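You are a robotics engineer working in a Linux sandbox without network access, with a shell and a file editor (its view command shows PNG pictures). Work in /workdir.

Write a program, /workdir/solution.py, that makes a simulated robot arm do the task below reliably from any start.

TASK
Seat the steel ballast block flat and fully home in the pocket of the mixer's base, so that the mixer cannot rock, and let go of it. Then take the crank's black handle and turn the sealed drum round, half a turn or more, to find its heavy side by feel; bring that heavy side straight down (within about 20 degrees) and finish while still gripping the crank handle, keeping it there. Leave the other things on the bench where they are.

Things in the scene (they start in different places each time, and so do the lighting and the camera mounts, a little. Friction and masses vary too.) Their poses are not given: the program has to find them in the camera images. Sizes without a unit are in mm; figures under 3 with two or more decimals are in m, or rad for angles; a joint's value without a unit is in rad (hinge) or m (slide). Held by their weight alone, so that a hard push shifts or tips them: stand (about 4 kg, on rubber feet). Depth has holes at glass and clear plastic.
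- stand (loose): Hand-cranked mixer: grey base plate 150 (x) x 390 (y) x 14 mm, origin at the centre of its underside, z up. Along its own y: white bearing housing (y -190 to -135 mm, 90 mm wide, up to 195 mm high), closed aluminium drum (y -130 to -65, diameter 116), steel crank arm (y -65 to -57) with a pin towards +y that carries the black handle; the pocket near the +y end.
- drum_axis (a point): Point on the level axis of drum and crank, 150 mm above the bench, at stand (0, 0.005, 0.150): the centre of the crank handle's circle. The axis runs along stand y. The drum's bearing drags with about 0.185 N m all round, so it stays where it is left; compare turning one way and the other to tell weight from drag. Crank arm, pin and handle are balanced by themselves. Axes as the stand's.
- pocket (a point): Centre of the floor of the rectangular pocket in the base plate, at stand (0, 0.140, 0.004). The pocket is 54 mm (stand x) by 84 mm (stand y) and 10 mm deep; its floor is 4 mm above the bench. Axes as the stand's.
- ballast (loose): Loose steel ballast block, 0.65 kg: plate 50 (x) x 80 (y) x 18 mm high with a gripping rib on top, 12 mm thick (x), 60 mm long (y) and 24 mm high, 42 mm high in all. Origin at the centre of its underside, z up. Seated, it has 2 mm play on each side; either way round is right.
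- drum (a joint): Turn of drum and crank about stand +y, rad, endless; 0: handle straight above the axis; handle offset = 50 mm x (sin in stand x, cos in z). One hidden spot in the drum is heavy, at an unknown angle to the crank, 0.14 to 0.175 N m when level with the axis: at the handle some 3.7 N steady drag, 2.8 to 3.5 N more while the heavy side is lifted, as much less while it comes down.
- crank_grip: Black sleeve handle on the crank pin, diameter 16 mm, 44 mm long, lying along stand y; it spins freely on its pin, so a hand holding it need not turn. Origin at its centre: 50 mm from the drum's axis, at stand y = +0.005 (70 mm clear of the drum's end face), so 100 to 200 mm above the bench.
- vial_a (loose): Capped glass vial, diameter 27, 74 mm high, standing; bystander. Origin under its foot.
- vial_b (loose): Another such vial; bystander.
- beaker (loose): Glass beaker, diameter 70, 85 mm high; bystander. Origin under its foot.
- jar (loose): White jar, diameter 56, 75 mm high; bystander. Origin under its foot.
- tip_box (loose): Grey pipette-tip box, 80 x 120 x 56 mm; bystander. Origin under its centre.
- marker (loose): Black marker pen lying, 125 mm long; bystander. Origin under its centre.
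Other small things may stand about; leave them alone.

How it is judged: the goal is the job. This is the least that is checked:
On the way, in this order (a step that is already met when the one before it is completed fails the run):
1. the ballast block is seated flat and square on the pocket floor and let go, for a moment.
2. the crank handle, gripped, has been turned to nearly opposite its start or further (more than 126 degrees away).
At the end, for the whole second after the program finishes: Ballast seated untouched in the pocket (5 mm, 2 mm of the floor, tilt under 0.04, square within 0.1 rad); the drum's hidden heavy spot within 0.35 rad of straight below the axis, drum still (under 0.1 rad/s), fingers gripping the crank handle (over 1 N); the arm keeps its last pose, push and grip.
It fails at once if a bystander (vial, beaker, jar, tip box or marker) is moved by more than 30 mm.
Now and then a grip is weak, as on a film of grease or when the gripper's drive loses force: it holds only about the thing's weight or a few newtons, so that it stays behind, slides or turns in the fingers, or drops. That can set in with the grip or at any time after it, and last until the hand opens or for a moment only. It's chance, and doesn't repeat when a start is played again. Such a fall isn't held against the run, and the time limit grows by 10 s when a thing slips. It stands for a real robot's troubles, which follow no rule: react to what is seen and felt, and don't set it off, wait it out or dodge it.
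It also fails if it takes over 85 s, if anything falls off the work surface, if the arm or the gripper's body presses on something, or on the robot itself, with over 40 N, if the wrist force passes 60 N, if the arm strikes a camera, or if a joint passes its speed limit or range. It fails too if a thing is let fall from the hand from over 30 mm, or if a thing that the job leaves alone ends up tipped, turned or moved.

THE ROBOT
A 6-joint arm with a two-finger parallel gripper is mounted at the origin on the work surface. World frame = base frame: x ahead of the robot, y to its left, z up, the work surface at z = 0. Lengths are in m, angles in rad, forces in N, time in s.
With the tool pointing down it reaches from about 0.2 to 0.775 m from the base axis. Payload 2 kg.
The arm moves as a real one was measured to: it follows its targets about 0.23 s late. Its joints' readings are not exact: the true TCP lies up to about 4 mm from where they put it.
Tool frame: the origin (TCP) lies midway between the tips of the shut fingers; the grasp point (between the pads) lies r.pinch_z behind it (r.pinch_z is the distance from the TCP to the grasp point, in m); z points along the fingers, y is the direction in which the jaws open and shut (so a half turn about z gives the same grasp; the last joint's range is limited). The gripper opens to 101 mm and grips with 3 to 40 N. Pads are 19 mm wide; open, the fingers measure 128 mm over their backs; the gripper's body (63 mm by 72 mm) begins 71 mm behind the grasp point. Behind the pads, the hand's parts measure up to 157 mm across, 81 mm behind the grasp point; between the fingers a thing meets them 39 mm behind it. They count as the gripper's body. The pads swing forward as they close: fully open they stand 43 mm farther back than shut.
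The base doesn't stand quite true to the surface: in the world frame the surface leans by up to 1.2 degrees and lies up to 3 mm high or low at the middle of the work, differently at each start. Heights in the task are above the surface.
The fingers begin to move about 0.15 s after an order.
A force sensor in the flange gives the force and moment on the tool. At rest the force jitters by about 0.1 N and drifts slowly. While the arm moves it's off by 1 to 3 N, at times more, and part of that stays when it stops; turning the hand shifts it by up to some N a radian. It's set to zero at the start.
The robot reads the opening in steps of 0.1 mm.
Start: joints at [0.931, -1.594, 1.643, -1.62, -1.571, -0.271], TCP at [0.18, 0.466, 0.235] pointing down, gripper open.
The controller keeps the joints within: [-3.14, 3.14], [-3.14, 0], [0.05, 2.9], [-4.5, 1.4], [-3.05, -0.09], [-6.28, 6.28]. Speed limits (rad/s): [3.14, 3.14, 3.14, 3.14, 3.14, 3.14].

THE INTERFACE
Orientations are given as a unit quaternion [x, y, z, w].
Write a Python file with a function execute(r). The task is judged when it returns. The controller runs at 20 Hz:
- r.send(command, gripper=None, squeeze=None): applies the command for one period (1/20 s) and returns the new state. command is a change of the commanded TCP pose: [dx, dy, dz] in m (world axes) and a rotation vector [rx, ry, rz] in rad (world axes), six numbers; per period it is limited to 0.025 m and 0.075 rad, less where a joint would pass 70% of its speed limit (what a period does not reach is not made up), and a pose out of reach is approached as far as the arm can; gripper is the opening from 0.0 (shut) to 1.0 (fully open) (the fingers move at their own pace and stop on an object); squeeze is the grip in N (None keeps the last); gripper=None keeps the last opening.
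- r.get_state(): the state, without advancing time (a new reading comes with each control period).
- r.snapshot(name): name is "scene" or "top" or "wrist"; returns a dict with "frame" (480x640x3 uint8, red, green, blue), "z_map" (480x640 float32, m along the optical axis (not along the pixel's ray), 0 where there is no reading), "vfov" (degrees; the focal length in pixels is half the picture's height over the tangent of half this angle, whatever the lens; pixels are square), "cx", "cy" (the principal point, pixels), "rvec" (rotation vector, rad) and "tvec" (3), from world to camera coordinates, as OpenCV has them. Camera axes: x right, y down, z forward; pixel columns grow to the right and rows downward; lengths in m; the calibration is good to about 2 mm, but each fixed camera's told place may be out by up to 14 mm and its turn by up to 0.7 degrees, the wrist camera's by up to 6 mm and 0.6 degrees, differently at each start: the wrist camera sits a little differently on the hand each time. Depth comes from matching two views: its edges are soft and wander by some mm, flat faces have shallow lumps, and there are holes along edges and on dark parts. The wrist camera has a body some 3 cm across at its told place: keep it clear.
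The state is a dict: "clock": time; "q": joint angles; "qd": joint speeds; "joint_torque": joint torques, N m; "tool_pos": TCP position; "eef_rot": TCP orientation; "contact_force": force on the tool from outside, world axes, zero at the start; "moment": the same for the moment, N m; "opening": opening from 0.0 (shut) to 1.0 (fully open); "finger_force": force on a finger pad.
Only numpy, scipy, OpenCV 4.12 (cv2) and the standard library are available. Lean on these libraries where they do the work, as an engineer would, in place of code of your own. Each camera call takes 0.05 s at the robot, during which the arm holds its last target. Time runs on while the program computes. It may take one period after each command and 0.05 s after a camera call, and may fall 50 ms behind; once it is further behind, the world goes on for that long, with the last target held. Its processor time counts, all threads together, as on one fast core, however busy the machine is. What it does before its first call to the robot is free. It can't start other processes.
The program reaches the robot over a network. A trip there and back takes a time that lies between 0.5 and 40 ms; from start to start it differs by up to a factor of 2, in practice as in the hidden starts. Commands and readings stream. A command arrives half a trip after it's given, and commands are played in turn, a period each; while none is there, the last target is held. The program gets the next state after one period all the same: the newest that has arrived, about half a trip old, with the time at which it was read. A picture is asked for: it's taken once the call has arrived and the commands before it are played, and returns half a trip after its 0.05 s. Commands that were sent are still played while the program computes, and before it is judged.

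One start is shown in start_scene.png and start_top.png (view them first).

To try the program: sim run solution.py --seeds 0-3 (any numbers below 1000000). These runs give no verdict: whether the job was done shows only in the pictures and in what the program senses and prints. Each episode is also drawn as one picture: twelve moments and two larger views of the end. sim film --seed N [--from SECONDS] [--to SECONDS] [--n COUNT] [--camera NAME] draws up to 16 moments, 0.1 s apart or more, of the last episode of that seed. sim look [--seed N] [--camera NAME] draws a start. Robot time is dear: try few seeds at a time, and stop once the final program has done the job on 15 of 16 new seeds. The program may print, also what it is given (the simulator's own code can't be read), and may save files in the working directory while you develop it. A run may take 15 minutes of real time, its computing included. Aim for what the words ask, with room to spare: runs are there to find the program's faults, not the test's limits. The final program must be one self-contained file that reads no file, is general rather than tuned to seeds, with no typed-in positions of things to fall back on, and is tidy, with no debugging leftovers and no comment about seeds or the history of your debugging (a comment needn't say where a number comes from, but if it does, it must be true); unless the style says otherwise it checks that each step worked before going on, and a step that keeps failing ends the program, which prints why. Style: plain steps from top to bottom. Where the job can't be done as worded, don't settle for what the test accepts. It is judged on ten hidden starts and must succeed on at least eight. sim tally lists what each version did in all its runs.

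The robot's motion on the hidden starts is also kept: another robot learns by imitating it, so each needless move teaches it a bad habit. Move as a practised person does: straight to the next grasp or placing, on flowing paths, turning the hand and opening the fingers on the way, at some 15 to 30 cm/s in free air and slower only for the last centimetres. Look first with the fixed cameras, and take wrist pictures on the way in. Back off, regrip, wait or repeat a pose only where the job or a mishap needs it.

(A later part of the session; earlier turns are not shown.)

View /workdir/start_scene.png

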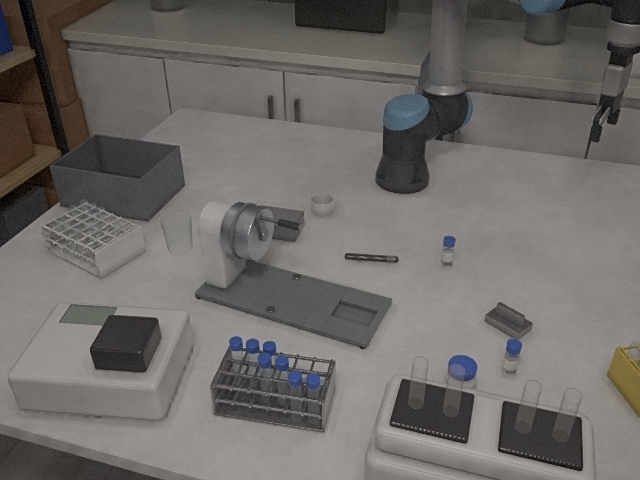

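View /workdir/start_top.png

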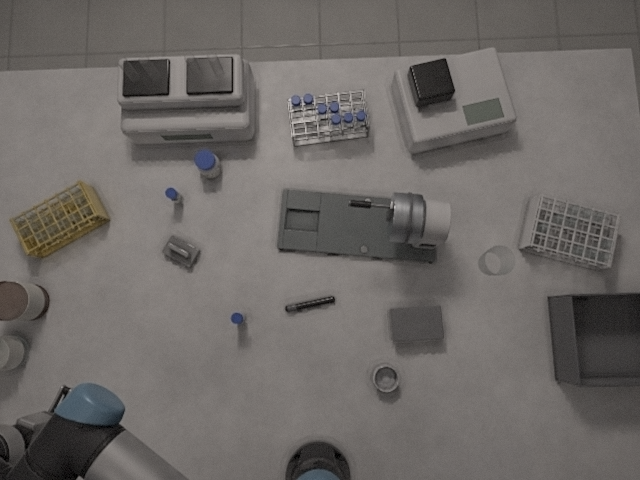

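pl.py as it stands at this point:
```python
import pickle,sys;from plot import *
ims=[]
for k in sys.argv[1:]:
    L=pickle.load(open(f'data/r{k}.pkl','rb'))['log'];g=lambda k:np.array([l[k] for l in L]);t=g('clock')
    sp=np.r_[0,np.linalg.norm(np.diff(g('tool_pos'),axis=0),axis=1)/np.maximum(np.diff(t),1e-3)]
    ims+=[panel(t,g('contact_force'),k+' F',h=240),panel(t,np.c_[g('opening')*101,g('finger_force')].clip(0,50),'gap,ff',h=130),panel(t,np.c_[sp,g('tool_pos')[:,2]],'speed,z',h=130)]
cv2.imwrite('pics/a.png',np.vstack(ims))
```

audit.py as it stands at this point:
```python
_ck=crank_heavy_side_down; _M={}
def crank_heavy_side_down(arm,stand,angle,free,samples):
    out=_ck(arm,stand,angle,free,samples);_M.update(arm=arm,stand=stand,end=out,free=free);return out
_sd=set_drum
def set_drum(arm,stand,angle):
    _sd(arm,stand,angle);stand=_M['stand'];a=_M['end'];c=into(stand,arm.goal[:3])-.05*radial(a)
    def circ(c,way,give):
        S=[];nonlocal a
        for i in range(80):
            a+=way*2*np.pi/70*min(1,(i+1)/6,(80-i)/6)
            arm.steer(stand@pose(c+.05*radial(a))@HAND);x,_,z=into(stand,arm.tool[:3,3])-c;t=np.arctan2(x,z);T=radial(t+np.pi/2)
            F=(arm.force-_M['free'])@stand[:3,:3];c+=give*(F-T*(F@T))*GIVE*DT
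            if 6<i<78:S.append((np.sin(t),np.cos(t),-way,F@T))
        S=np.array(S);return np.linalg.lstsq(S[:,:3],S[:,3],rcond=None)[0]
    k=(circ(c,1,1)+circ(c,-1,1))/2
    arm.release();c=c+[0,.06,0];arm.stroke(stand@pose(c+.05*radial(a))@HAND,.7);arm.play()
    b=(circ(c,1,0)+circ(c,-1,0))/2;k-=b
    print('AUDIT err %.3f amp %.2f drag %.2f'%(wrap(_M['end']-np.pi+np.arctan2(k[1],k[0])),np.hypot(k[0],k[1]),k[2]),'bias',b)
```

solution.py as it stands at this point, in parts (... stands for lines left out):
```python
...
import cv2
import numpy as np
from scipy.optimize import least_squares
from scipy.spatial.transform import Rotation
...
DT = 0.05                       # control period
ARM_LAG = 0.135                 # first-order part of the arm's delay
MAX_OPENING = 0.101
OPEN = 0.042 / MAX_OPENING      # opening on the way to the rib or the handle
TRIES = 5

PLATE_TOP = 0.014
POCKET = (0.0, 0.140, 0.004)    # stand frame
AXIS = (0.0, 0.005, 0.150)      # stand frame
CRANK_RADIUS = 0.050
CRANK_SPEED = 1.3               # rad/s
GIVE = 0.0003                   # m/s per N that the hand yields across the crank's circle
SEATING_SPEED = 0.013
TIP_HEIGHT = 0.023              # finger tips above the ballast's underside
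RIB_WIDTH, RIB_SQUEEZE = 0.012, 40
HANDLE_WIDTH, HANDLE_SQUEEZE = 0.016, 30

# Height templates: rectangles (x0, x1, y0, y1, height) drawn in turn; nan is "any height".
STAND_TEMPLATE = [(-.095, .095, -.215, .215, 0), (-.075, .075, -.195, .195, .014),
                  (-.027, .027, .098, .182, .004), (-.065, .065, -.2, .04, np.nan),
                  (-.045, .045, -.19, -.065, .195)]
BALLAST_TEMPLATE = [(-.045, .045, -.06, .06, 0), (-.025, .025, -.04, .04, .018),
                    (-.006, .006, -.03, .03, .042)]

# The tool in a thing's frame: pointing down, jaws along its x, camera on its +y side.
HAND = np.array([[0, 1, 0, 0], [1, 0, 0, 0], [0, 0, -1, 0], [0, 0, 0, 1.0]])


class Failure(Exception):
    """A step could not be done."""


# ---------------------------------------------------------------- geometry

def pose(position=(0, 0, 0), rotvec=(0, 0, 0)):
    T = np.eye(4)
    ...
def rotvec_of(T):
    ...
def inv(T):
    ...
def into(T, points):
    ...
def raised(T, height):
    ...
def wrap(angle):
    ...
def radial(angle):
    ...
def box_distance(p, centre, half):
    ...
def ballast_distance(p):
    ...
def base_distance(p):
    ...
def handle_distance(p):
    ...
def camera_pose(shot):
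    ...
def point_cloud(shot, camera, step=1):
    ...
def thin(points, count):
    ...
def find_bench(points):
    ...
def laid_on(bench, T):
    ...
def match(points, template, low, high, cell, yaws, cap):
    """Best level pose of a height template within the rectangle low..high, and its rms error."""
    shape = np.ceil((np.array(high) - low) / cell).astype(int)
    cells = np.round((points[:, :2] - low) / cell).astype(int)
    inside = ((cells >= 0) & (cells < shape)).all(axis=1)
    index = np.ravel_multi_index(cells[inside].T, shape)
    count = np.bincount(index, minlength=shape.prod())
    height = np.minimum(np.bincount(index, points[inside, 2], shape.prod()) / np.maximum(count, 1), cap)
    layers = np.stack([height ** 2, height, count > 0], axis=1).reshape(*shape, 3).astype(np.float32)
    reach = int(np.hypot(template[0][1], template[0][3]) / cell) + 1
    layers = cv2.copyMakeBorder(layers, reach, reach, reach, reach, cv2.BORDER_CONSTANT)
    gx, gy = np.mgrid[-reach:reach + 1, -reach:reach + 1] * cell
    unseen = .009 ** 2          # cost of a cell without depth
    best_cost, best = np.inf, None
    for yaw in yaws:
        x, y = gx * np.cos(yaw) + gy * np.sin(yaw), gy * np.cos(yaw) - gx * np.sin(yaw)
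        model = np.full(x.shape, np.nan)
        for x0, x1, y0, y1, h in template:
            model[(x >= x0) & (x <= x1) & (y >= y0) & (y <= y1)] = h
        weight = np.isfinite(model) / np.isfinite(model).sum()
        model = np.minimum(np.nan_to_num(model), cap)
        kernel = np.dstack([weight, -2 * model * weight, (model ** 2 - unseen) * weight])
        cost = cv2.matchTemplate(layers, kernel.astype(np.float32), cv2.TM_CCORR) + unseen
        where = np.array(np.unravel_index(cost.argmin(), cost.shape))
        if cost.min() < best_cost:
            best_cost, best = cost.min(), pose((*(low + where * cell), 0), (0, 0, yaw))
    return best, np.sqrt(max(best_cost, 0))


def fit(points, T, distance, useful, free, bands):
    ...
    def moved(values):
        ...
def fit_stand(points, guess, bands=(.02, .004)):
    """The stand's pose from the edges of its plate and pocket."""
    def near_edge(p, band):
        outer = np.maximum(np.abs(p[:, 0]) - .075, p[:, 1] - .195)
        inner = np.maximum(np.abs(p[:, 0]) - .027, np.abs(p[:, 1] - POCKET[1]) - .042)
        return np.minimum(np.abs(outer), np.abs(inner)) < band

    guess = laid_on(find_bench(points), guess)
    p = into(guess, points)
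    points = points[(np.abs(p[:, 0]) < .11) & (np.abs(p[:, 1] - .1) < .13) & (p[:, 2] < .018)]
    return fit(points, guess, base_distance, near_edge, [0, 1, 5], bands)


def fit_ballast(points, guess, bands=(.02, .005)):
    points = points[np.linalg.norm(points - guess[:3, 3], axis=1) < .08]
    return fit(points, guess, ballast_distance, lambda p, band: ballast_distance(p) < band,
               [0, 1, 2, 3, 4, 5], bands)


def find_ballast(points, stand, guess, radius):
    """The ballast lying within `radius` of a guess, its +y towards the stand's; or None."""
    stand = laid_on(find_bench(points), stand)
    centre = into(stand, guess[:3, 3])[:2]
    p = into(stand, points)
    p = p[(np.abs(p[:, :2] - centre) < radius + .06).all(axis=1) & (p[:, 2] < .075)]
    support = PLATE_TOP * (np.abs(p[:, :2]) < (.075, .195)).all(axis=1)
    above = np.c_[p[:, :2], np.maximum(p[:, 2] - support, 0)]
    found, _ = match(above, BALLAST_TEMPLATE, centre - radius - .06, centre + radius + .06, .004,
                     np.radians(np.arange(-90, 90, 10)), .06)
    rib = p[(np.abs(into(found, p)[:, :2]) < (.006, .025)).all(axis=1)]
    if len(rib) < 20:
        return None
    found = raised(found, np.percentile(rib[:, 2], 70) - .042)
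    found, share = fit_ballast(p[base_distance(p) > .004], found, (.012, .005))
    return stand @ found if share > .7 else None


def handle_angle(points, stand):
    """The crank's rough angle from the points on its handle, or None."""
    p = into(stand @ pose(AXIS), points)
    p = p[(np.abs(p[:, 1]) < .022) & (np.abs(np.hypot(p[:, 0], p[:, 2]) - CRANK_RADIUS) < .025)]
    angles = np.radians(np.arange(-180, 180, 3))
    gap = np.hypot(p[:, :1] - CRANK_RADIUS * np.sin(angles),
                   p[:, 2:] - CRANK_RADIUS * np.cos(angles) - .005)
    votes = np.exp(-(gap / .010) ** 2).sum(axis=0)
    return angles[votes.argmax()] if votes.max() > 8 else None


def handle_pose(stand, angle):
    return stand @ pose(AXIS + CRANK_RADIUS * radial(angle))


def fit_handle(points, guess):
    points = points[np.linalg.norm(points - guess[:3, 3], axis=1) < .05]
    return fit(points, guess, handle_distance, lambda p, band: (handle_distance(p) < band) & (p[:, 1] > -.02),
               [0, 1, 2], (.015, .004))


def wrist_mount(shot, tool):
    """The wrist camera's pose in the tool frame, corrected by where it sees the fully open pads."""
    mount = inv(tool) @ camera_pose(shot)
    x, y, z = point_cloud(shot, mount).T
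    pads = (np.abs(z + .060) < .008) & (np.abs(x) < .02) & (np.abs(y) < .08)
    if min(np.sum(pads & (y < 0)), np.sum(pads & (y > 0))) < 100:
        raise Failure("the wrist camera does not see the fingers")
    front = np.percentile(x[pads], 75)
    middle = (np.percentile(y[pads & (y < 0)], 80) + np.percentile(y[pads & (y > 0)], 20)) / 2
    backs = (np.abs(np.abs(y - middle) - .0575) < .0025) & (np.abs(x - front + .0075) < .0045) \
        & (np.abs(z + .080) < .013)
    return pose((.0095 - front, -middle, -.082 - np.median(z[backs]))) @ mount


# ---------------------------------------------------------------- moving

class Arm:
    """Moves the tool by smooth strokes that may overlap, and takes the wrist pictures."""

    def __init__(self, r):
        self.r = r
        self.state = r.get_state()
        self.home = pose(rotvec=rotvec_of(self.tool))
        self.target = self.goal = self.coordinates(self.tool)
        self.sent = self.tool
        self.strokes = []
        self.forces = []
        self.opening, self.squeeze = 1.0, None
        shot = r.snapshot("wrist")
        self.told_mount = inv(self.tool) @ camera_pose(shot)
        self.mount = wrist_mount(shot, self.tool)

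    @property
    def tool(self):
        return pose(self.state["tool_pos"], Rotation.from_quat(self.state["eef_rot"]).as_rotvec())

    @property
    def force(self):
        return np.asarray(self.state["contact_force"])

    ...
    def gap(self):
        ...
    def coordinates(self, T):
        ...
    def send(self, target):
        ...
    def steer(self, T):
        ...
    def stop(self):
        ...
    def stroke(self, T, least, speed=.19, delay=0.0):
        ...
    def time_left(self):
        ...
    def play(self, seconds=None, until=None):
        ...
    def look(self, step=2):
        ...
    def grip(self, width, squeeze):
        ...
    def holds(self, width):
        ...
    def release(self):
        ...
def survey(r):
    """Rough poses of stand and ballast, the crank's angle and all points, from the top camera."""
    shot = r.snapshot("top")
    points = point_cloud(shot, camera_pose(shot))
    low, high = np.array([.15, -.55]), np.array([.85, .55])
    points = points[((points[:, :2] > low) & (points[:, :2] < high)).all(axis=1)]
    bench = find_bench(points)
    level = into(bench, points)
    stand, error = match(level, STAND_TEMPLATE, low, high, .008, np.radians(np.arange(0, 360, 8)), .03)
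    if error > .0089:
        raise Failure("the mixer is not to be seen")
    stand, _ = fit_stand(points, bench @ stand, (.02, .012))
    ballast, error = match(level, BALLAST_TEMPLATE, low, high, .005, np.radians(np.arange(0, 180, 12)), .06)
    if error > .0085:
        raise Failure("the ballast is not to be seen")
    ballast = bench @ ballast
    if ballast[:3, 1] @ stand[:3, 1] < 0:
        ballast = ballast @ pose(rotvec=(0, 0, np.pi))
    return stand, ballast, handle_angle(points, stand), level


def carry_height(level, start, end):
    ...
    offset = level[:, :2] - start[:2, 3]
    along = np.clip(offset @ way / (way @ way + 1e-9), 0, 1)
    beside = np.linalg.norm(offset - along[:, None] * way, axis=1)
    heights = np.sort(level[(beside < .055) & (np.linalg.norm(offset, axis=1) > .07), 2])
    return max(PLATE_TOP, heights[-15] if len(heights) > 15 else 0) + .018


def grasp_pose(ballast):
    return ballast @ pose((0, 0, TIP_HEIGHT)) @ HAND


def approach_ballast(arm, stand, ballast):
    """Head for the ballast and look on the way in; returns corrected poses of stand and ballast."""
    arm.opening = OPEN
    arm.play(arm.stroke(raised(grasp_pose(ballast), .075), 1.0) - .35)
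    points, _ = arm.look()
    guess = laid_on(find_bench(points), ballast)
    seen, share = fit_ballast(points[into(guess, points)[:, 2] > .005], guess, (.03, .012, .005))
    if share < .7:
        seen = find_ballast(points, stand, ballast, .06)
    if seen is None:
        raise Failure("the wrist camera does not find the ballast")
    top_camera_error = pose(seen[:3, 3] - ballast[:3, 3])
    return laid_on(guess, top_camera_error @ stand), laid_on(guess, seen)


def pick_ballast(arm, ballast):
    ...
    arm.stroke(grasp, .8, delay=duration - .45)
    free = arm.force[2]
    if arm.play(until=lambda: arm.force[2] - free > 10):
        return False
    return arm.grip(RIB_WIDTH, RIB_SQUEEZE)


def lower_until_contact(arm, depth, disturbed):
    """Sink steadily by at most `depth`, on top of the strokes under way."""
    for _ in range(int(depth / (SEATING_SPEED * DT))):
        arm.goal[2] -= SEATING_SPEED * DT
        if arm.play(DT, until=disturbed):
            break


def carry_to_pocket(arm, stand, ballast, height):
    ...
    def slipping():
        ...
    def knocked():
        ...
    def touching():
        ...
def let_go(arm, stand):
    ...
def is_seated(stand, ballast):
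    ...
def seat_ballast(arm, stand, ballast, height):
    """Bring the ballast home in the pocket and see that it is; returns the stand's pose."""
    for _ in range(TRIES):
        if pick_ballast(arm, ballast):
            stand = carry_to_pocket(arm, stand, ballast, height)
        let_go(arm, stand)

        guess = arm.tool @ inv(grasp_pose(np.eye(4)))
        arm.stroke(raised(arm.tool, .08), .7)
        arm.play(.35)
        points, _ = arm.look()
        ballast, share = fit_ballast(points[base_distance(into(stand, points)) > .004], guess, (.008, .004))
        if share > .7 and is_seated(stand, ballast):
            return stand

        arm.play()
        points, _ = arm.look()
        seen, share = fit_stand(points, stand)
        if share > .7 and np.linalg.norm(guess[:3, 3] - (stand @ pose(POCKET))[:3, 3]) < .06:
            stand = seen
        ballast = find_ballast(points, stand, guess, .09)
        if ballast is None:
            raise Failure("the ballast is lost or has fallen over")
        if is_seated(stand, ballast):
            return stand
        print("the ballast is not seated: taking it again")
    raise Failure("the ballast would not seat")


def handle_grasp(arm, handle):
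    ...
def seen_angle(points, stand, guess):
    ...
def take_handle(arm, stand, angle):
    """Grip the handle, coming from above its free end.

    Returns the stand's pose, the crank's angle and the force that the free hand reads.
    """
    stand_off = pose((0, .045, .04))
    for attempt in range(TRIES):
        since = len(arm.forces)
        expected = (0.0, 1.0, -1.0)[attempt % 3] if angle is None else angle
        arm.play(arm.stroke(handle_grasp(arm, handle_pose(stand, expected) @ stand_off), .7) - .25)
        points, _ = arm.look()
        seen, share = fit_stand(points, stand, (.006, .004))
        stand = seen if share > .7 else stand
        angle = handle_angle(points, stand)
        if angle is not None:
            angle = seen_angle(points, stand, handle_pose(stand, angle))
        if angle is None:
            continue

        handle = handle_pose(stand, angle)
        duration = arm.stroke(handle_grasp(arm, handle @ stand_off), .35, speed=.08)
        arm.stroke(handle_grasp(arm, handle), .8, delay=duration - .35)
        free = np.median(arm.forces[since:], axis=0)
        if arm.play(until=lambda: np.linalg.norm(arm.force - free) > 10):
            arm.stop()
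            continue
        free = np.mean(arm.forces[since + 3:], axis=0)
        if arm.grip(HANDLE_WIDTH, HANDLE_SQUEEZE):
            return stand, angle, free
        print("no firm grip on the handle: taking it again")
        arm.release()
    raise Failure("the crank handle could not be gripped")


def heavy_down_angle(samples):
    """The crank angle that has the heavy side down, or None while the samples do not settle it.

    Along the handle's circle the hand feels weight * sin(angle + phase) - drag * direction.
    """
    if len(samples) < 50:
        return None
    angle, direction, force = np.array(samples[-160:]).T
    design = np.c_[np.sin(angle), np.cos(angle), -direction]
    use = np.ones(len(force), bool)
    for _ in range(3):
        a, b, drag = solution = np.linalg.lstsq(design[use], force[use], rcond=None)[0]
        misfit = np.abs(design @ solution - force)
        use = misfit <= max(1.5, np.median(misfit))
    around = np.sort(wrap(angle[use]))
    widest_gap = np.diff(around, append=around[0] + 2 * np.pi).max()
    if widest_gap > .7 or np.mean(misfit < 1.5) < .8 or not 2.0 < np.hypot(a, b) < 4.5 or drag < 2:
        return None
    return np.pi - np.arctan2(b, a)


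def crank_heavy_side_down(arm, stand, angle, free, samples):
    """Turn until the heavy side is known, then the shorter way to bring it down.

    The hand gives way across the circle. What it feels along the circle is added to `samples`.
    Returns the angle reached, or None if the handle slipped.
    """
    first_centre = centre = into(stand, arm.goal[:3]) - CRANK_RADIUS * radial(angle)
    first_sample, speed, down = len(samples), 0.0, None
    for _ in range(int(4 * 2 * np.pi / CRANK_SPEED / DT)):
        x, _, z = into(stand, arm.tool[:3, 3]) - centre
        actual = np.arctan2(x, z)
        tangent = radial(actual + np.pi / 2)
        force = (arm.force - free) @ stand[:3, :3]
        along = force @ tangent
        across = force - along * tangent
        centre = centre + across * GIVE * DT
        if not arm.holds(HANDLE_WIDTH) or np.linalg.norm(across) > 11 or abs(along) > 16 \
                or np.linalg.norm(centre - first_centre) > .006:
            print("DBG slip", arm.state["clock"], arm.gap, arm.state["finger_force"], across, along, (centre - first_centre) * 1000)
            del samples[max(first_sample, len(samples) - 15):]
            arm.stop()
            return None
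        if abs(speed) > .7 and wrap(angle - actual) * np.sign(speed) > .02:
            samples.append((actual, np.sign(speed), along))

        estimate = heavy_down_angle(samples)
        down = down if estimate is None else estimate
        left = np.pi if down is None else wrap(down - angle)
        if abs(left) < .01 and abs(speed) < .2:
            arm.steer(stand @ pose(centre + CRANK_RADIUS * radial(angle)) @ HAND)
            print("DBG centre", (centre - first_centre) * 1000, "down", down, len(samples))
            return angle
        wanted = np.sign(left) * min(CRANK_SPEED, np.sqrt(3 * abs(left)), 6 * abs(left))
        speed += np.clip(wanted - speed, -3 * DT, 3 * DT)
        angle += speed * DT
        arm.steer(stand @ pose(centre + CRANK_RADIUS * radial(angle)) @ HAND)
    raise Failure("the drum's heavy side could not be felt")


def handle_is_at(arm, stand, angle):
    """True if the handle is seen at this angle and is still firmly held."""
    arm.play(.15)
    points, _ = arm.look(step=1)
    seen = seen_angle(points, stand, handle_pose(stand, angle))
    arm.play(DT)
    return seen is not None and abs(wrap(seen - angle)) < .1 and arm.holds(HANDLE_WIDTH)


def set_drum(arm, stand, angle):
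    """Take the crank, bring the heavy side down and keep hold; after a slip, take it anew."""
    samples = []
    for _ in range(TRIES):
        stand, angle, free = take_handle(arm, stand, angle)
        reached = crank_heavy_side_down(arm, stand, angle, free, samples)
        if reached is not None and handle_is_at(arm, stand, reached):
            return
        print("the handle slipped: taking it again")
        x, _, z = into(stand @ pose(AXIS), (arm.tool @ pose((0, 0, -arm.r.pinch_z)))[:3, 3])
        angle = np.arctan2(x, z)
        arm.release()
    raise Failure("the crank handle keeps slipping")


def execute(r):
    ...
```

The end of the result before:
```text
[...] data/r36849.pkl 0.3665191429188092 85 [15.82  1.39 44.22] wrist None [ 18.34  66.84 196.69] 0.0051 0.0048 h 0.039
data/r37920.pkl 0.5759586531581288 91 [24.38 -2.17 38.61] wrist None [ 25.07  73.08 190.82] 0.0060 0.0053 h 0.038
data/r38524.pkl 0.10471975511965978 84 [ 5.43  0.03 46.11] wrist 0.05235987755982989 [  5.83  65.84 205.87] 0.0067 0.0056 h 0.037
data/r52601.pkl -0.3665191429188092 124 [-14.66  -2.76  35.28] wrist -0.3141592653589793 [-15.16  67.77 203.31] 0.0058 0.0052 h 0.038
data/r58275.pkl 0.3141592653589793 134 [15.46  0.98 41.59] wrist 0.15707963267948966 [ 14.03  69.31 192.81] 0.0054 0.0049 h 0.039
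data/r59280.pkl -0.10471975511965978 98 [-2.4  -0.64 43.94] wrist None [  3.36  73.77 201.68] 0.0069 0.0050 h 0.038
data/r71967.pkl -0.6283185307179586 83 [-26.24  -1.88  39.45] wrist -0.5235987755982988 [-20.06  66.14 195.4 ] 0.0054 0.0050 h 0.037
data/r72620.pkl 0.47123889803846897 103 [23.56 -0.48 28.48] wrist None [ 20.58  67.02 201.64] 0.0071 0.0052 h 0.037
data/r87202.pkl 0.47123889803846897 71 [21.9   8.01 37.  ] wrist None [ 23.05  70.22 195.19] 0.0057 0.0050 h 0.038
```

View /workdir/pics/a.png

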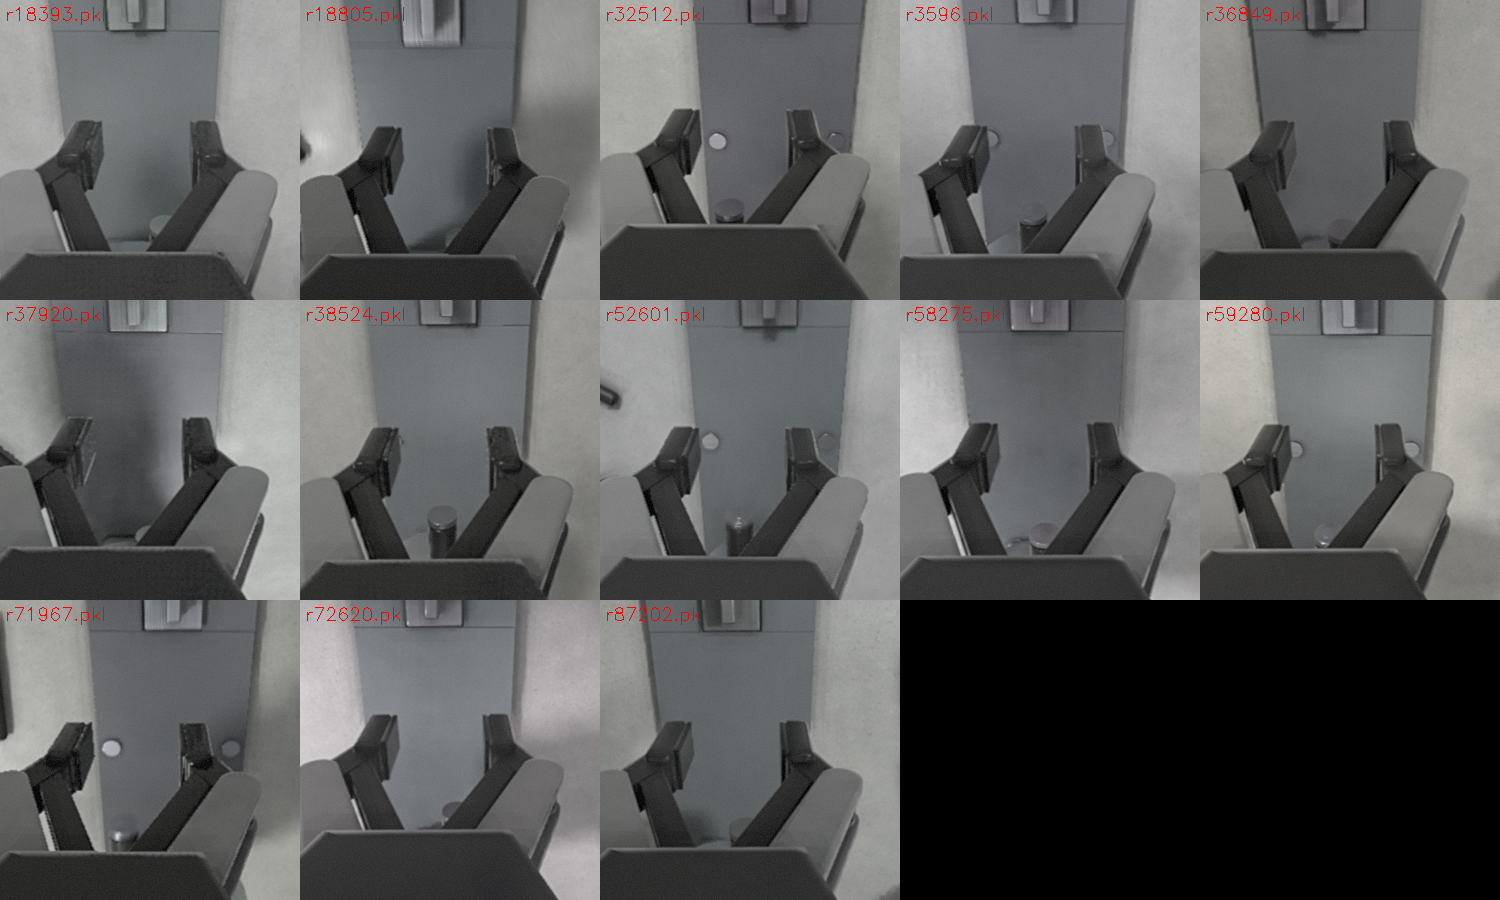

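```bash
cd /workdir; cat > ed2.py <<'E'
import re
s=open('solution.py').read()
def rep(a,b):
    global s
    assert s.count(a)==1,a
    s=s.replace(a,b)
s=re.sub(r'.*print\("DBG.*\n','',s)
rep("unseen = .009 ** 2 ","unseen = .012 ** 2 ")
rep("error > .0089","error > .011");rep("error > .0085","error > .010")
rep('''    ballast = bench @ ballast
    if ballast[:3, 1] @ stand[:3, 1] < 0:
        ballast = ballast @ pose(rotvec=(0, 0, np.pi))
    return stand, ballast, handle_angle(points, stand), level
''','''    ballast = bench @ ballast
    if ballast[:3, 1] @ stand[:3, 1] < 0:
        ballast = ballast @ pose(rotvec=(0, 0, np.pi))
    # The bench is nearer to z = 0 than this camera can tell.
    return laid_on(np.eye(4), stand), laid_on(np.eye(4), ballast), handle_angle(points, stand), level
''')
rep('''"""Rough poses of stand and ballast, the crank's angle and all points, from the top camera."""''',
 '''"""From the top camera: rough poses of stand and ballast, the crank's angle, and the levelled points."""''')
rep('''    """The stand's pose from the edges of its plate and pocket."""''','''    """The stand's pose from the edges of its plate and pocket, and whether the fit is good."""''')
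rep("    return fit(points, guess, base_distance, near_edge, [0, 1, 5], bands)\n","    stand, share = fit(points, guess, base_distance, near_edge, [0, 1, 5], bands)\n    return stand, share > .8\n")
rep('''    return fit(points, guess, ballast_distance, lambda p, band: ballast_distance(p) < band,
               [0, 1, 2, 3, 4, 5], bands)
''','''    ballast, share = fit(points, guess, ballast_distance, lambda p, band: ballast_distance(p) < band,
                         [0, 1, 2, 3, 4, 5], bands)
    return ballast, share > .75
''')
rep('''def fit_ballast(points, guess, bands=(.02, .005)):
''','''def fit_ballast(points, guess, bands):
    """The ballast's pose, tilt included, and whether the fit is good."""
''')
rep('''    found, share = fit_ballast(p[base_distance(p) > .004], found, (.012, .005))
    return stand @ found if share > .7 else None''','''    found, good = fit_ballast(p[base_distance(p) > .004], found, (.012, .005))
    return stand @ found if good else None''')
a=s.index("def handle_angle");b=s.index("def wrist_mount")
s=s[:a]+'''def handle_pose(stand, angle):
    return stand @ pose(AXIS + CRANK_RADIUS * radial(angle))


def rough_crank_angle(points, stand):
    """The crank angle whose handle has the most points on its top, or None."""
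    p = into(stand @ pose(AXIS), points)
    p = p[(np.abs(p[:, 1]) < .022) & (np.abs(np.hypot(p[:, 0], p[:, 2]) - CRANK_RADIUS) < .025)]
    angles = np.radians(np.arange(-180, 180, 3))
    gap = np.hypot(p[:, :1] - CRANK_RADIUS * np.sin(angles),
                   p[:, 2:] - CRANK_RADIUS * np.cos(angles) - .005)
    votes = np.exp(-(gap / .010) ** 2).sum(axis=0)
    return angles[votes.argmax()] if votes.max() > 8 else None


def fit_crank_angle(points, stand, guess):
    """The crank's angle from a cylinder fitted to the handle, or None."""
    handle = handle_pose(stand, guess)
    points = points[np.linalg.norm(points - handle[:3, 3], axis=1) < .05]
    handle, share = fit(points, handle, handle_distance,
                        lambda p, band: (handle_distance(p) < band) & (p[:, 1] > -.02), [0, 1, 2], (.015, .004))
    x, _, z = into(stand @ pose(AXIS), handle[:3, 3])
    return np.arctan2(x, z) if share > .6 and abs(np.hypot(x, z) - CRANK_RADIUS) < .006 else None


'''+s[b:]
rep("handle_angle(points, stand), level","rough_crank_angle(points, stand), level")
rep('''    seen, share = fit_ballast(points[into(guess, points)[:, 2] > .005], guess, (.03, .012, .005))
    if share < .7:
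        seen = find_ballast(points, stand, ballast, .06)
''','''    seen, good = fit_ballast(points[into(guess, points)[:, 2] > .005], guess, (.03, .012, .005))
    if not good:
        arm.play()
        seen = find_ballast(arm.look()[0], stand, ballast, .06)
''')
a=s.index("def lower_until_contact");b=s.index("def heavy_down_angle")
s=s[:a]+'''def sink(arm, depth, until):
    """Go down steadily by at most `depth`, on top of the strokes under way."""
    for _ in range(int(depth / (SEATING_SPEED * DT))):
        arm.goal[2] -= SEATING_SPEED * DT
        if arm.play(DT, until):
            break


def carry_to_pocket(arm, stand, ballast, height):
    """Carry the held ballast over and lower it into the pocket; returns the stand's pose.

    Ends early if the ballast slips or meets something.
    """
    def slipping():
        return not arm.holds(RIB_WIDTH)

    def knocked():
        return slipping() or np.linalg.norm(arm.force - arm.forces[-4]) > 15

    def touching():
        return slipping() or arm.force[2] - hanging > TOUCH

    lift = max(height - into(stand, ballast[:3, 3])[2], .015)
    duration = arm.stroke(raised(arm.tool, lift), .55, speed=.12)
    arm.stroke(stand @ pose((0, POCKET[1], height)) @ RIB_GRASP, .7, speed=.18, delay=.55 * duration)
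    if arm.play(.3, until=slipping) or arm.play(arm.time_left() - .25, until=knocked):
        return stand

    # One picture shows both the plate and how the ballast sits in the hand.
    points, tool = arm.look(step=1)
    held, good = fit_ballast(points, tool @ inv(RIB_GRASP), (.015, .008, .004))
    in_hand = inv(held) @ tool if good else RIB_GRASP
    arm.play(DT)
    seen, good = fit_stand(points, stand)
    if not good:
        return stand

    seated = seen @ pose(POCKET) @ in_hand
    hanging = np.median(arm.forces[-8:], axis=0)[2]
    duration = arm.stroke(raised(seated, height - POCKET[2]), .35, speed=.05)
    arm.stroke(raised(seated, .015), .5, speed=.08, delay=duration - .3)
    if not arm.play(arm.time_left() - .2, until=touching):
        sink(arm, .019, touching)
    return seen


def let_go(arm, stand):
    """Stop and open the hand; a ballast that still hangs in it is set down first."""
    def empty():
        return arm.state["finger_force"] < .5

    hanging = np.median(arm.forces[-8:-2], axis=0)[2]
    arm.stop()
    drop = into(stand, arm.tool[:3, 3])[2] - TIP_HEIGHT
    if drop > PLATE_TOP + .005 and not empty():
        sink(arm, drop, lambda: empty() or arm.force[2] - hanging > TOUCH)
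        arm.stop()
    arm.release()


def is_seated(stand, ballast):
    local = inv(stand @ pose(POCKET)) @ ballast
    tilt, turn = np.linalg.norm(rotvec_of(local)[:2]), abs(rotvec_of(local)[2])
    return np.abs(local[:2, 3]).max() < .004 and abs(local[2, 3]) < .0015 and tilt < .03 and turn < .1


def seat_ballast(arm, stand, ballast, height):
    """Bring the ballast home in the pocket and see that it is; returns the stand's pose."""
    for _ in range(TRIES):
        if pick_ballast(arm, ballast):
            stand = carry_to_pocket(arm, stand, ballast, height)
        let_go(arm, stand)

        # Check the seat on the way up.
        guess = arm.tool @ inv(RIB_GRASP)
        arm.stroke(raised(arm.tool, max(.08 - into(stand, guess[:3, 3])[2], .02)), .7)
        arm.play(.35)
        points, _ = arm.look()
        ballast, good = fit_ballast(points[base_distance(into(stand, points)) > .004], guess, (.008, .004))
        if good and is_seated(stand, ballast):
            return stand

        # Otherwise see from above where it has come to rest.
        arm.play()
        points, _ = arm.look()
        if np.linalg.norm(into(stand, guess[:3, 3]) - POCKET) < .08:
            seen, good = fit_stand(points, stand)
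            stand = seen if good else stand
        ballast = find_ballast(points, stand, guess, .09)
        if ballast is None:
            arm.stroke(raised(arm.tool, .08), .6)
            arm.opening = 1.0
            arm.play()
            ballast = find_ballast(arm.look()[0], stand, guess, .14)
            arm.opening = OPEN
        if ballast is None:
            raise Failure("the ballast is lost or has fallen over")
        if is_seated(stand, ballast):
            return stand
        print("the ballast is not seated: taking it again")
    raise Failure("the ballast would not seat")


def take_handle(arm, stand, angle):
    """Grip the handle from above; returns the stand's pose, the crank's angle and the free hand's force."""
    grasp = pose((0, 0, -arm.r.pinch_z)) @ HAND
    stand_off = pose((0, .015, .045)) @ grasp
    for attempt in range(TRIES):
        # Rise first, so that the fingers pass over the handle's free end.
        since = len(arm.forces)
        view = handle_pose(stand, (0.0, .8, -.8)[attempt % 3] if angle is None else angle) @ stand_off
        duration = arm.stroke(raised(arm.destination, max(view[2, 3] - arm.goal[2], 0)), .5)
        arm.stroke(view, .4, speed=.15, delay=.25 * duration)
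        arm.play(max(arm.time_left() - .2, duration))
        points, _ = arm.look()
        seen, good = fit_stand(points, stand, (.006, .004))
        stand = seen if good else stand
        angle = rough_crank_angle(points, stand)
        if angle is not None:
            angle = fit_crank_angle(points, stand, angle)
        if angle is None:
            print("the handle is not in view: looking again")
            continue

        handle = handle_pose(stand, angle)
        duration = arm.stroke(handle @ stand_off, .35, speed=.08)
        arm.stroke(handle @ grasp, .7, delay=duration - .35)
        free = np.median(arm.forces[since:], axis=0)
        if arm.play(until=lambda: np.linalg.norm(arm.force - free) > 10):
            print("the fingers met something on the way to the handle: looking again")
            arm.stop()
            continue
        free = np.mean(arm.forces[since + 3:], axis=0)
        if arm.grip(HANDLE_WIDTH, HANDLE_SQUEEZE):
            return stand, angle, free
        print("no firm grip on the handle: taking it again")
        arm.release()
    raise Failure("the crank handle could not be gripped")


'''+s[b:]
rep('''def grasp_pose(ballast):
    return ballast @ pose((0, 0, TIP_HEIGHT)) @ HAND


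''','')
s=s.replace("grasp_pose(ballast)","ballast @ RIB_GRASP")
rep('''[0, 0, 0, 1.0]])
''','''[0, 0, 0, 1.0]])
RIB_GRASP = np.array([[0, 1, 0, 0], [1, 0, 0, 0], [0, 0, -1, TIP_HEIGHT], [0, 0, 0, 1.0]])
''')
rep("SEATING_SPEED = 0.013\n","SEATING_SPEED = 0.013           # m/s\nTOUCH = 5.5                     # rise in upward force that means the ballast rests on something\n")
rep('''    @property
    def force(self):''','''    @property
    def destination(self):
        """The pose at which the strokes under way will end."""
        return pose(self.goal[:3], self.goal[3:]) @ self.home

    @property
    def force(self):''')
rep("np.mean(misfit < 1.5) < .8","np.mean(misfit < 2) < .8")
rep("def crank_heavy_side_down(arm, stand, angle, free, samples):","def crank_heavy_side_down(arm, stand, angle, free):")
rep("What it feels along the circle is added to `samples`.\n    Returns","Returns")
rep("    first_sample, speed, down = len(samples), 0.0, None","    samples, speed, down = [], 0.0, None")
rep("            del samples[max(first_sample, len(samples) - 15):]\n","")
rep('''            arm.steer(stand @ pose(centre + CRANK_RADIUS * radial(angle)) @ HAND)
            return angle''','''            return angle''')
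rep("seen_angle(points, stand, handle_pose(stand, angle))","fit_crank_angle(points, stand, angle)")
rep("    samples = []\n    for _ in range(TRIES)","    for _ in range(TRIES)")
rep("angle, free, samples)\n        if reached","angle, free)\n        if reached")
open('solution.py','w').write(s)
E
python3 ed2.py
cat >> wrap.py <<'E'
_is=is_seated
def is_seated(stand,b):
    l=inv(stand@pose(POCKET))@b;o=_is(stand,b);print(' seat',o,l[:3,3]*1000,np.degrees(rotvec_of(l)));return o
_fit=fit;_sh=[]
def fit(*a):
    T,s=_fit(*a);_sh.append('%s%.2f'%(a[2].__name__[:3],s));return T,s
_hia=handle_is_at
def handle_is_at(arm,stand,a):
    o=_hia(arm,stand,a);print(' end',o,round(a%(2*np.pi),3),' '.join(_sh));return o
E
sed -i 's/free,samples/free/g' audit.py
f(){ (cat solution.py wrap.py faultbase.py; echo "FAULTS=$2") > dev_$1.py; echo "== $2"; sim run dev_$1.py --seeds $1 | grep -v "drawn\|run$"; }
f 10 "[]"
f 13 "[(1,1.55,99,'drop'),(3,5.5,99,'grease')]"
f 14 "[(1,1.0,99,'drive'),(3,0.2,1.6,'grease')]"
f 15 "[(1,.6,.12,'drop'),(2,1.5,.1,'grease')]"
```

```text
== []
seed 10: ran (17.91 s, 0.33 s of it while the program computed)
  peaks (forces smoothed over 0.04 s; joint_speed as a share of its limit): {'wrist_N': 7.53, 'joint_speed': 0.43}
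  printed:
     seat True [-0.36  0.07  0.51] [ 0.06  0.04 -0.21]
     end True 1.685 bas0.54 bal0.98 bal0.98 bas0.96 bal0.97 bas0.85 han0.98 han0.98
    done: ballast seated, heavy side down, handle held
    log 59280 t=16.6
== [(1,1.55,99,'drop'),(3,5.5,99,'grease')]
seed 13: ran (28.12 s, 0.41 s of it while the program computed)
  peaks (forces smoothed over 0.04 s; joint_speed as a share of its limit): {'wrist_N': 11.46, 'joint_speed': 0.36}
  printed:
     seat False [-0.61  6.22  5.61] [7.61 0.02 3.38]
    the ballast is not seated: taking it again
     seat True [ 0.37 -0.1   0.37] [0.14 0.03 0.47]
     end False 1.472 bas0.54 bal0.98 bal0.71 bas0.93 bal0.98 bal0.98 bas0.94 bal0.98 bas0.90 han0.99 han0.93
    the handle slipped: taking it again
     end True 1.581 bas0.54 bal0.98 bal0.71 bas0.93 bal0.98 bal0.98 bas0.94 bal0.98 bas0.90 han0.99 han0.93 bas0.92 han0.99 han0.99
    done: ballast seated, heavy side down, handle held
    log 18393 t=26.8
== [(1,1.0,99,'drive'),(3,0.2,1.6,'grease')]
seed 14: ran (22.31 s, 0.42 s of it while the program computed)
  peaks (forces smoothed over 0.04 s; joint_speed as a share of its limit): {'wrist_N': 10.92, 'joint_speed': 0.42}
  printed:
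     seat False [ -9.15 185.65  38.37] [-0.02  3.4   5.88]
     seat False [ -3.91 188.17  -3.66] [-0.25  0.2   5.32]
    the ballast is not seated: taking it again
     seat True [0.37 0.1  0.26] [-0.05  0.04  0.43]
     end True 2.995 bas0.54 bal0.98 bal0.91 bal0.97 bal0.98 bas0.94 bal0.98 bas0.89 han0.99 han0.98
    done: ballast seated, heavy side down, handle held
    log 48816 t=21.0
== [(1,.6,.12,'drop'),(2,1.5,.1,'grease')]
seed 15: ran (19.88 s, 0.41 s of it while the program computed)
  peaks (forces smoothed over 0.04 s; joint_speed as a share of its limit): {'wrist_N': 8.04, 'joint_speed': 0.27}
  printed:
     seat False [-159.41  111.72   37.26] [-0.27  3.06  0.14]
     seat False [-158.93  121.5    -4.39] [ 0.07 -0.16  1.26]
    the ballast is not seated: taking it again
     seat True [ 0.13 -1.11  0.04] [ 0.06 -0.15 -0.05]
     end True 1.61 bas0.54 bal0.98 bal0.90 bal0.96 bal0.98 bas0.95 bal0.98 bas0.89 han0.99 han0.99
    done: ballast seated, heavy side down, handle held
    log 24940 t=18.6
```

```bash
cd /workdir; python3 pl.py 59280 48816; sed -n '/^# -* the steps/,$p' solution.py; awk 'length>112' solution.py
```

View /workdir/pics/a.png

```text
# ---------------------------------------------------------------- the steps

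def survey(r):
    """From the top camera: rough poses of stand and ballast, the crank's angle, and the levelled points."""
    shot = r.snapshot("top")
    points = point_cloud(shot, camera_pose(shot))
    low, high = np.array([.15, -.55]), np.array([.85, .55])
    points = points[((points[:, :2] > low) & (points[:, :2] < high)).all(axis=1)]
    bench = find_bench(points)
    level = into(bench, points)
    stand, error = match(level, STAND_TEMPLATE, low, high, .008, np.radians(np.arange(0, 360, 8)), .03)
    if error > .011:
        raise Failure("the mixer is not to be seen")
    stand, _ = fit_stand(points, bench @ stand, (.02, .012))
    ballast, error = match(level, BALLAST_TEMPLATE, low, high, .005, np.radians(np.arange(0, 180, 12)), .06)
    if error > .010:
        raise Failure("the ballast is not to be seen")
    ballast = bench @ ballast
    if ballast[:3, 1] @ stand[:3, 1] < 0:
        ballast = ballast @ pose(rotvec=(0, 0, np.pi))
    # The bench is nearer to z = 0 than this camera can tell.
    return laid_on(np.eye(4), stand), laid_on(np.eye(4), ballast), rough_crank_angle(points, stand), level


def carry_height(level, start, end):
    """Height above the bench at which the ballast clears whatever stands between two poses."""
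    way = end[:2, 3] - start[:2, 3]
    offset = level[:, :2] - start[:2, 3]
    along = np.clip(offset @ way / (way @ way + 1e-9), 0, 1)
    beside = np.linalg.norm(offset - along[:, None] * way, axis=1)
    heights = np.sort(level[(beside < .055) & (np.linalg.norm(offset, axis=1) > .07), 2])
    return max(PLATE_TOP, heights[-15] if len(heights) > 15 else 0) + .018


def approach_ballast(arm, stand, ballast):
    """Head for the ballast and look on the way in; returns corrected poses of stand and ballast."""
    arm.opening = OPEN
    arm.play(arm.stroke(raised(ballast @ RIB_GRASP, .075), 1.0) - .35)
    points, _ = arm.look()
    guess = laid_on(find_bench(points), ballast)
    seen, good = fit_ballast(points[into(guess, points)[:, 2] > .005], guess, (.03, .012, .005))
    if not good:
        arm.play()
        seen = find_ballast(arm.look()[0], stand, ballast, .06)
    if seen is None:
        raise Failure("the wrist camera does not find the ballast")
    top_camera_error = pose(seen[:3, 3] - ballast[:3, 3])
    return laid_on(guess, top_camera_error @ stand), laid_on(guess, seen)


def pick_ballast(arm, ballast):
    """Come down on the rib and grip it; True if it is held."""
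    grasp = ballast @ RIB_GRASP
    duration = arm.stroke(raised(grasp, arm.goal[2] - grasp[2, 3]), .45, speed=.15)
    arm.stroke(grasp, .8, delay=duration - .45)
    free = arm.force[2]
    if arm.play(until=lambda: arm.force[2] - free > 10):
        return False
    return arm.grip(RIB_WIDTH, RIB_SQUEEZE)


def sink(arm, depth, until):
    """Go down steadily by at most `depth`, on top of the strokes under way."""
    for _ in range(int(depth / (SEATING_SPEED * DT))):
        arm.goal[2] -= SEATING_SPEED * DT
        if arm.play(DT, until):
            break


def carry_to_pocket(arm, stand, ballast, height):
    """Carry the held ballast over and lower it into the pocket; returns the stand's pose.

    Ends early if the ballast slips or meets something.
    """
    def slipping():
        return not arm.holds(RIB_WIDTH)

    def knocked():
        return slipping() or np.linalg.norm(arm.force - arm.forces[-4]) > 15

    def touching():
        return slipping() or arm.force[2] - hanging > TOUCH

    lift = max(height - into(stand, ballast[:3, 3])[2], .015)
    duration = arm.stroke(raised(arm.tool, lift), .55, speed=.12)
    arm.stroke(stand @ pose((0, POCKET[1], height)) @ RIB_GRASP, .7, speed=.18, delay=.55 * duration)
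    if arm.play(.3, until=slipping) or arm.play(arm.time_left() - .25, until=knocked):
        return stand

    # One picture shows both the plate and how the ballast sits in the hand.
    points, tool = arm.look(step=1)
    held, good = fit_ballast(points, tool @ inv(RIB_GRASP), (.015, .008, .004))
    in_hand = inv(held) @ tool if good else RIB_GRASP
    arm.play(DT)
    seen, good = fit_stand(points, stand)
    if not good:
        return stand

    seated = seen @ pose(POCKET) @ in_hand
    hanging = np.median(arm.forces[-8:], axis=0)[2]
    duration = arm.stroke(raised(seated, height - POCKET[2]), .35, speed=.05)
    arm.stroke(raised(seated, .015), .5, speed=.08, delay=duration - .3)
    if not arm.play(arm.time_left() - .2, until=touching):
        sink(arm, .019, touching)
    return seen


def let_go(arm, stand):
    """Stop and open the hand; a ballast that still hangs in it is set down first."""
    def empty():
        return arm.state["finger_force"] < .5

    hanging = np.median(arm.forces[-8:-2], axis=0)[2]
    arm.stop()
    drop = into(stand, arm.tool[:3, 3])[2] - TIP_HEIGHT
    if drop > PLATE_TOP + .005 and not empty():
        sink(arm, drop, lambda: empty() or arm.force[2] - hanging > TOUCH)
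        arm.stop()
    arm.release()


def is_seated(stand, ballast):
    local = inv(stand @ pose(POCKET)) @ ballast
    tilt, turn = np.linalg.norm(rotvec_of(local)[:2]), abs(rotvec_of(local)[2])
    return np.abs(local[:2, 3]).max() < .004 and abs(local[2, 3]) < .0015 and tilt < .03 and turn < .1


def seat_ballast(arm, stand, ballast, height):
    """Bring the ballast home in the pocket and see that it is; returns the stand's pose."""
    for _ in range(TRIES):
        if pick_ballast(arm, ballast):
            stand = carry_to_pocket(arm, stand, ballast, height)
        let_go(arm, stand)

        # Check the seat on the way up.
        guess = arm.tool @ inv(RIB_GRASP)
        arm.stroke(raised(arm.tool, max(.08 - into(stand, guess[:3, 3])[2], .02)), .7)
        arm.play(.35)
        points, _ = arm.look()
        ballast, good = fit_ballast(points[base_distance(into(stand, points)) > .004], guess, (.008, .004))
        if good and is_seated(stand, ballast):
            return stand

        # Otherwise see from above where it has come to rest.
        arm.play()
        points, _ = arm.look()
        if np.linalg.norm(into(stand, guess[:3, 3]) - POCKET) < .08:
            seen, good = fit_stand(points, stand)
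            stand = seen if good else stand
        ballast = find_ballast(points, stand, guess, .09)
        if ballast is None:
            arm.stroke(raised(arm.tool, .08), .6)
            arm.opening = 1.0
            arm.play()
            ballast = find_ballast(arm.look()[0], stand, guess, .14)
            arm.opening = OPEN
        if ballast is None:
            raise Failure("the ballast is lost or has fallen over")
        if is_seated(stand, ballast):
            return stand
        print("the ballast is not seated: taking it again")
    raise Failure("the ballast would not seat")


def take_handle(arm, stand, angle):
    """Grip the handle from above; returns the stand's pose, the crank's angle and the free hand's force."""
    grasp = pose((0, 0, -arm.r.pinch_z)) @ HAND
    stand_off = pose((0, .015, .045)) @ grasp
    for attempt in range(TRIES):
        # Rise first, so that the fingers pass over the handle's free end.
        since = len(arm.forces)
        view = handle_pose(stand, (0.0, .8, -.8)[attempt % 3] if angle is None else angle) @ stand_off
        duration = arm.stroke(raised(arm.destination, max(view[2, 3] - arm.goal[2], 0)), .5)
        arm.stroke(view, .4, speed=.15, delay=.25 * duration)
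        arm.play(max(arm.time_left() - .2, duration))
        points, _ = arm.look()
        seen, good = fit_stand(points, stand, (.006, .004))
        stand = seen if good else stand
        angle = rough_crank_angle(points, stand)
        if angle is not None:
            angle = fit_crank_angle(points, stand, angle)
        if angle is None:
            print("the handle is not in view: looking again")
            continue

        handle = handle_pose(stand, angle)
        duration = arm.stroke(handle @ stand_off, .35, speed=.08)
        arm.stroke(handle @ grasp, .7, delay=duration - .35)
        free = np.median(arm.forces[since:], axis=0)
        if arm.play(until=lambda: np.linalg.norm(arm.force - free) > 10):
            print("the fingers met something on the way to the handle: looking again")
            arm.stop()
            continue
        free = np.mean(arm.forces[since + 3:], axis=0)
        if arm.grip(HANDLE_WIDTH, HANDLE_SQUEEZE):
            return stand, angle, free
        print("no firm grip on the handle: taking it again")
        arm.release()
    raise Failure("the crank handle could not be gripped")


def heavy_down_angle(samples):
    """The crank angle that has the heavy side down, or None while the samples do not settle it.

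    Along the handle's circle the hand feels weight * sin(angle + phase) - drag * direction.
    """
    if len(samples) < 50:
        return None
    angle, direction, force = np.array(samples[-160:]).T
    design = np.c_[np.sin(angle), np.cos(angle), -direction]
    use = np.ones(len(force), bool)
    for _ in range(3):
        a, b, drag = solution = np.linalg.lstsq(design[use], force[use], rcond=None)[0]
        misfit = np.abs(design @ solution - force)
        use = misfit <= max(1.5, np.median(misfit))
    around = np.sort(wrap(angle[use]))
    widest_gap = np.diff(around, append=around[0] + 2 * np.pi).max()
    if widest_gap > .7 or np.mean(misfit < 2) < .8 or not 2.0 < np.hypot(a, b) < 4.5 or drag < 2:
        return None
    return np.pi - np.arctan2(b, a)


def crank_heavy_side_down(arm, stand, angle, free):
    """Turn until the heavy side is known, then the shorter way to bring it down.

    The hand gives way across the circle. Returns the angle reached, or None if the handle slipped.
    """
    first_centre = centre = into(stand, arm.goal[:3]) - CRANK_RADIUS * radial(angle)
    samples, speed, down = [], 0.0, None
    for _ in range(int(4 * 2 * np.pi / CRANK_SPEED / DT)):
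        x, _, z = into(stand, arm.tool[:3, 3]) - centre
        actual = np.arctan2(x, z)
        tangent = radial(actual + np.pi / 2)
        force = (arm.force - free) @ stand[:3, :3]
        along = force @ tangent
        across = force - along * tangent
        centre = centre + across * GIVE * DT
        if not arm.holds(HANDLE_WIDTH) or np.linalg.norm(across) > 11 or abs(along) > 16 \
                or np.linalg.norm(centre - first_centre) > .006:
            arm.stop()
            return None
        if abs(speed) > .7 and wrap(angle - actual) * np.sign(speed) > .02:
            samples.append((actual, np.sign(speed), along))

        estimate = heavy_down_angle(samples)
        down = down if estimate is None else estimate
        left = np.pi if down is None else wrap(down - angle)
        if abs(left) < .01 and abs(speed) < .2:
            return angle
        wanted = np.sign(left) * min(CRANK_SPEED, np.sqrt(3 * abs(left)), 6 * abs(left))
        speed += np.clip(wanted - speed, -3 * DT, 3 * DT)
        angle += speed * DT
        arm.steer(stand @ pose(centre + CRANK_RADIUS * radial(angle)) @ HAND)
    raise Failure("the drum's heavy side could not be felt")


def handle_is_at(arm, stand, angle):
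    """True if the handle is seen at this angle and is still firmly held."""
    arm.play(.15)
    points, _ = arm.look(step=1)
    seen = fit_crank_angle(points, stand, angle)
    arm.play(DT)
    return seen is not None and abs(wrap(seen - angle)) < .1 and arm.holds(HANDLE_WIDTH)


def set_drum(arm, stand, angle):
    """Take the crank, bring the heavy side down and keep hold; after a slip, take it anew."""
    for _ in range(TRIES):
        stand, angle, free = take_handle(arm, stand, angle)
        reached = crank_heavy_side_down(arm, stand, angle, free)
        if reached is not None and handle_is_at(arm, stand, reached):
            return
        print("the handle slipped: taking it again")
        x, _, z = into(stand @ pose(AXIS), (arm.tool @ pose((0, 0, -arm.r.pinch_z)))[:3, 3])
        angle = np.arctan2(x, z)
        arm.release()
    raise Failure("the crank handle keeps slipping")


def execute(r):
    try:
        arm = Arm(r)
        stand, ballast, angle, surroundings = survey(r)
        height = carry_height(surroundings, ballast, stand @ pose(POCKET))
        stand, ballast = approach_ballast(arm, stand, ballast)
        stand = seat_ballast(arm, stand, ballast, height)
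        set_drum(arm, stand, angle)
        print("done: ballast seated, heavy side down, handle held")
    except Failure as failure:
        print("stopped:", failure)
```

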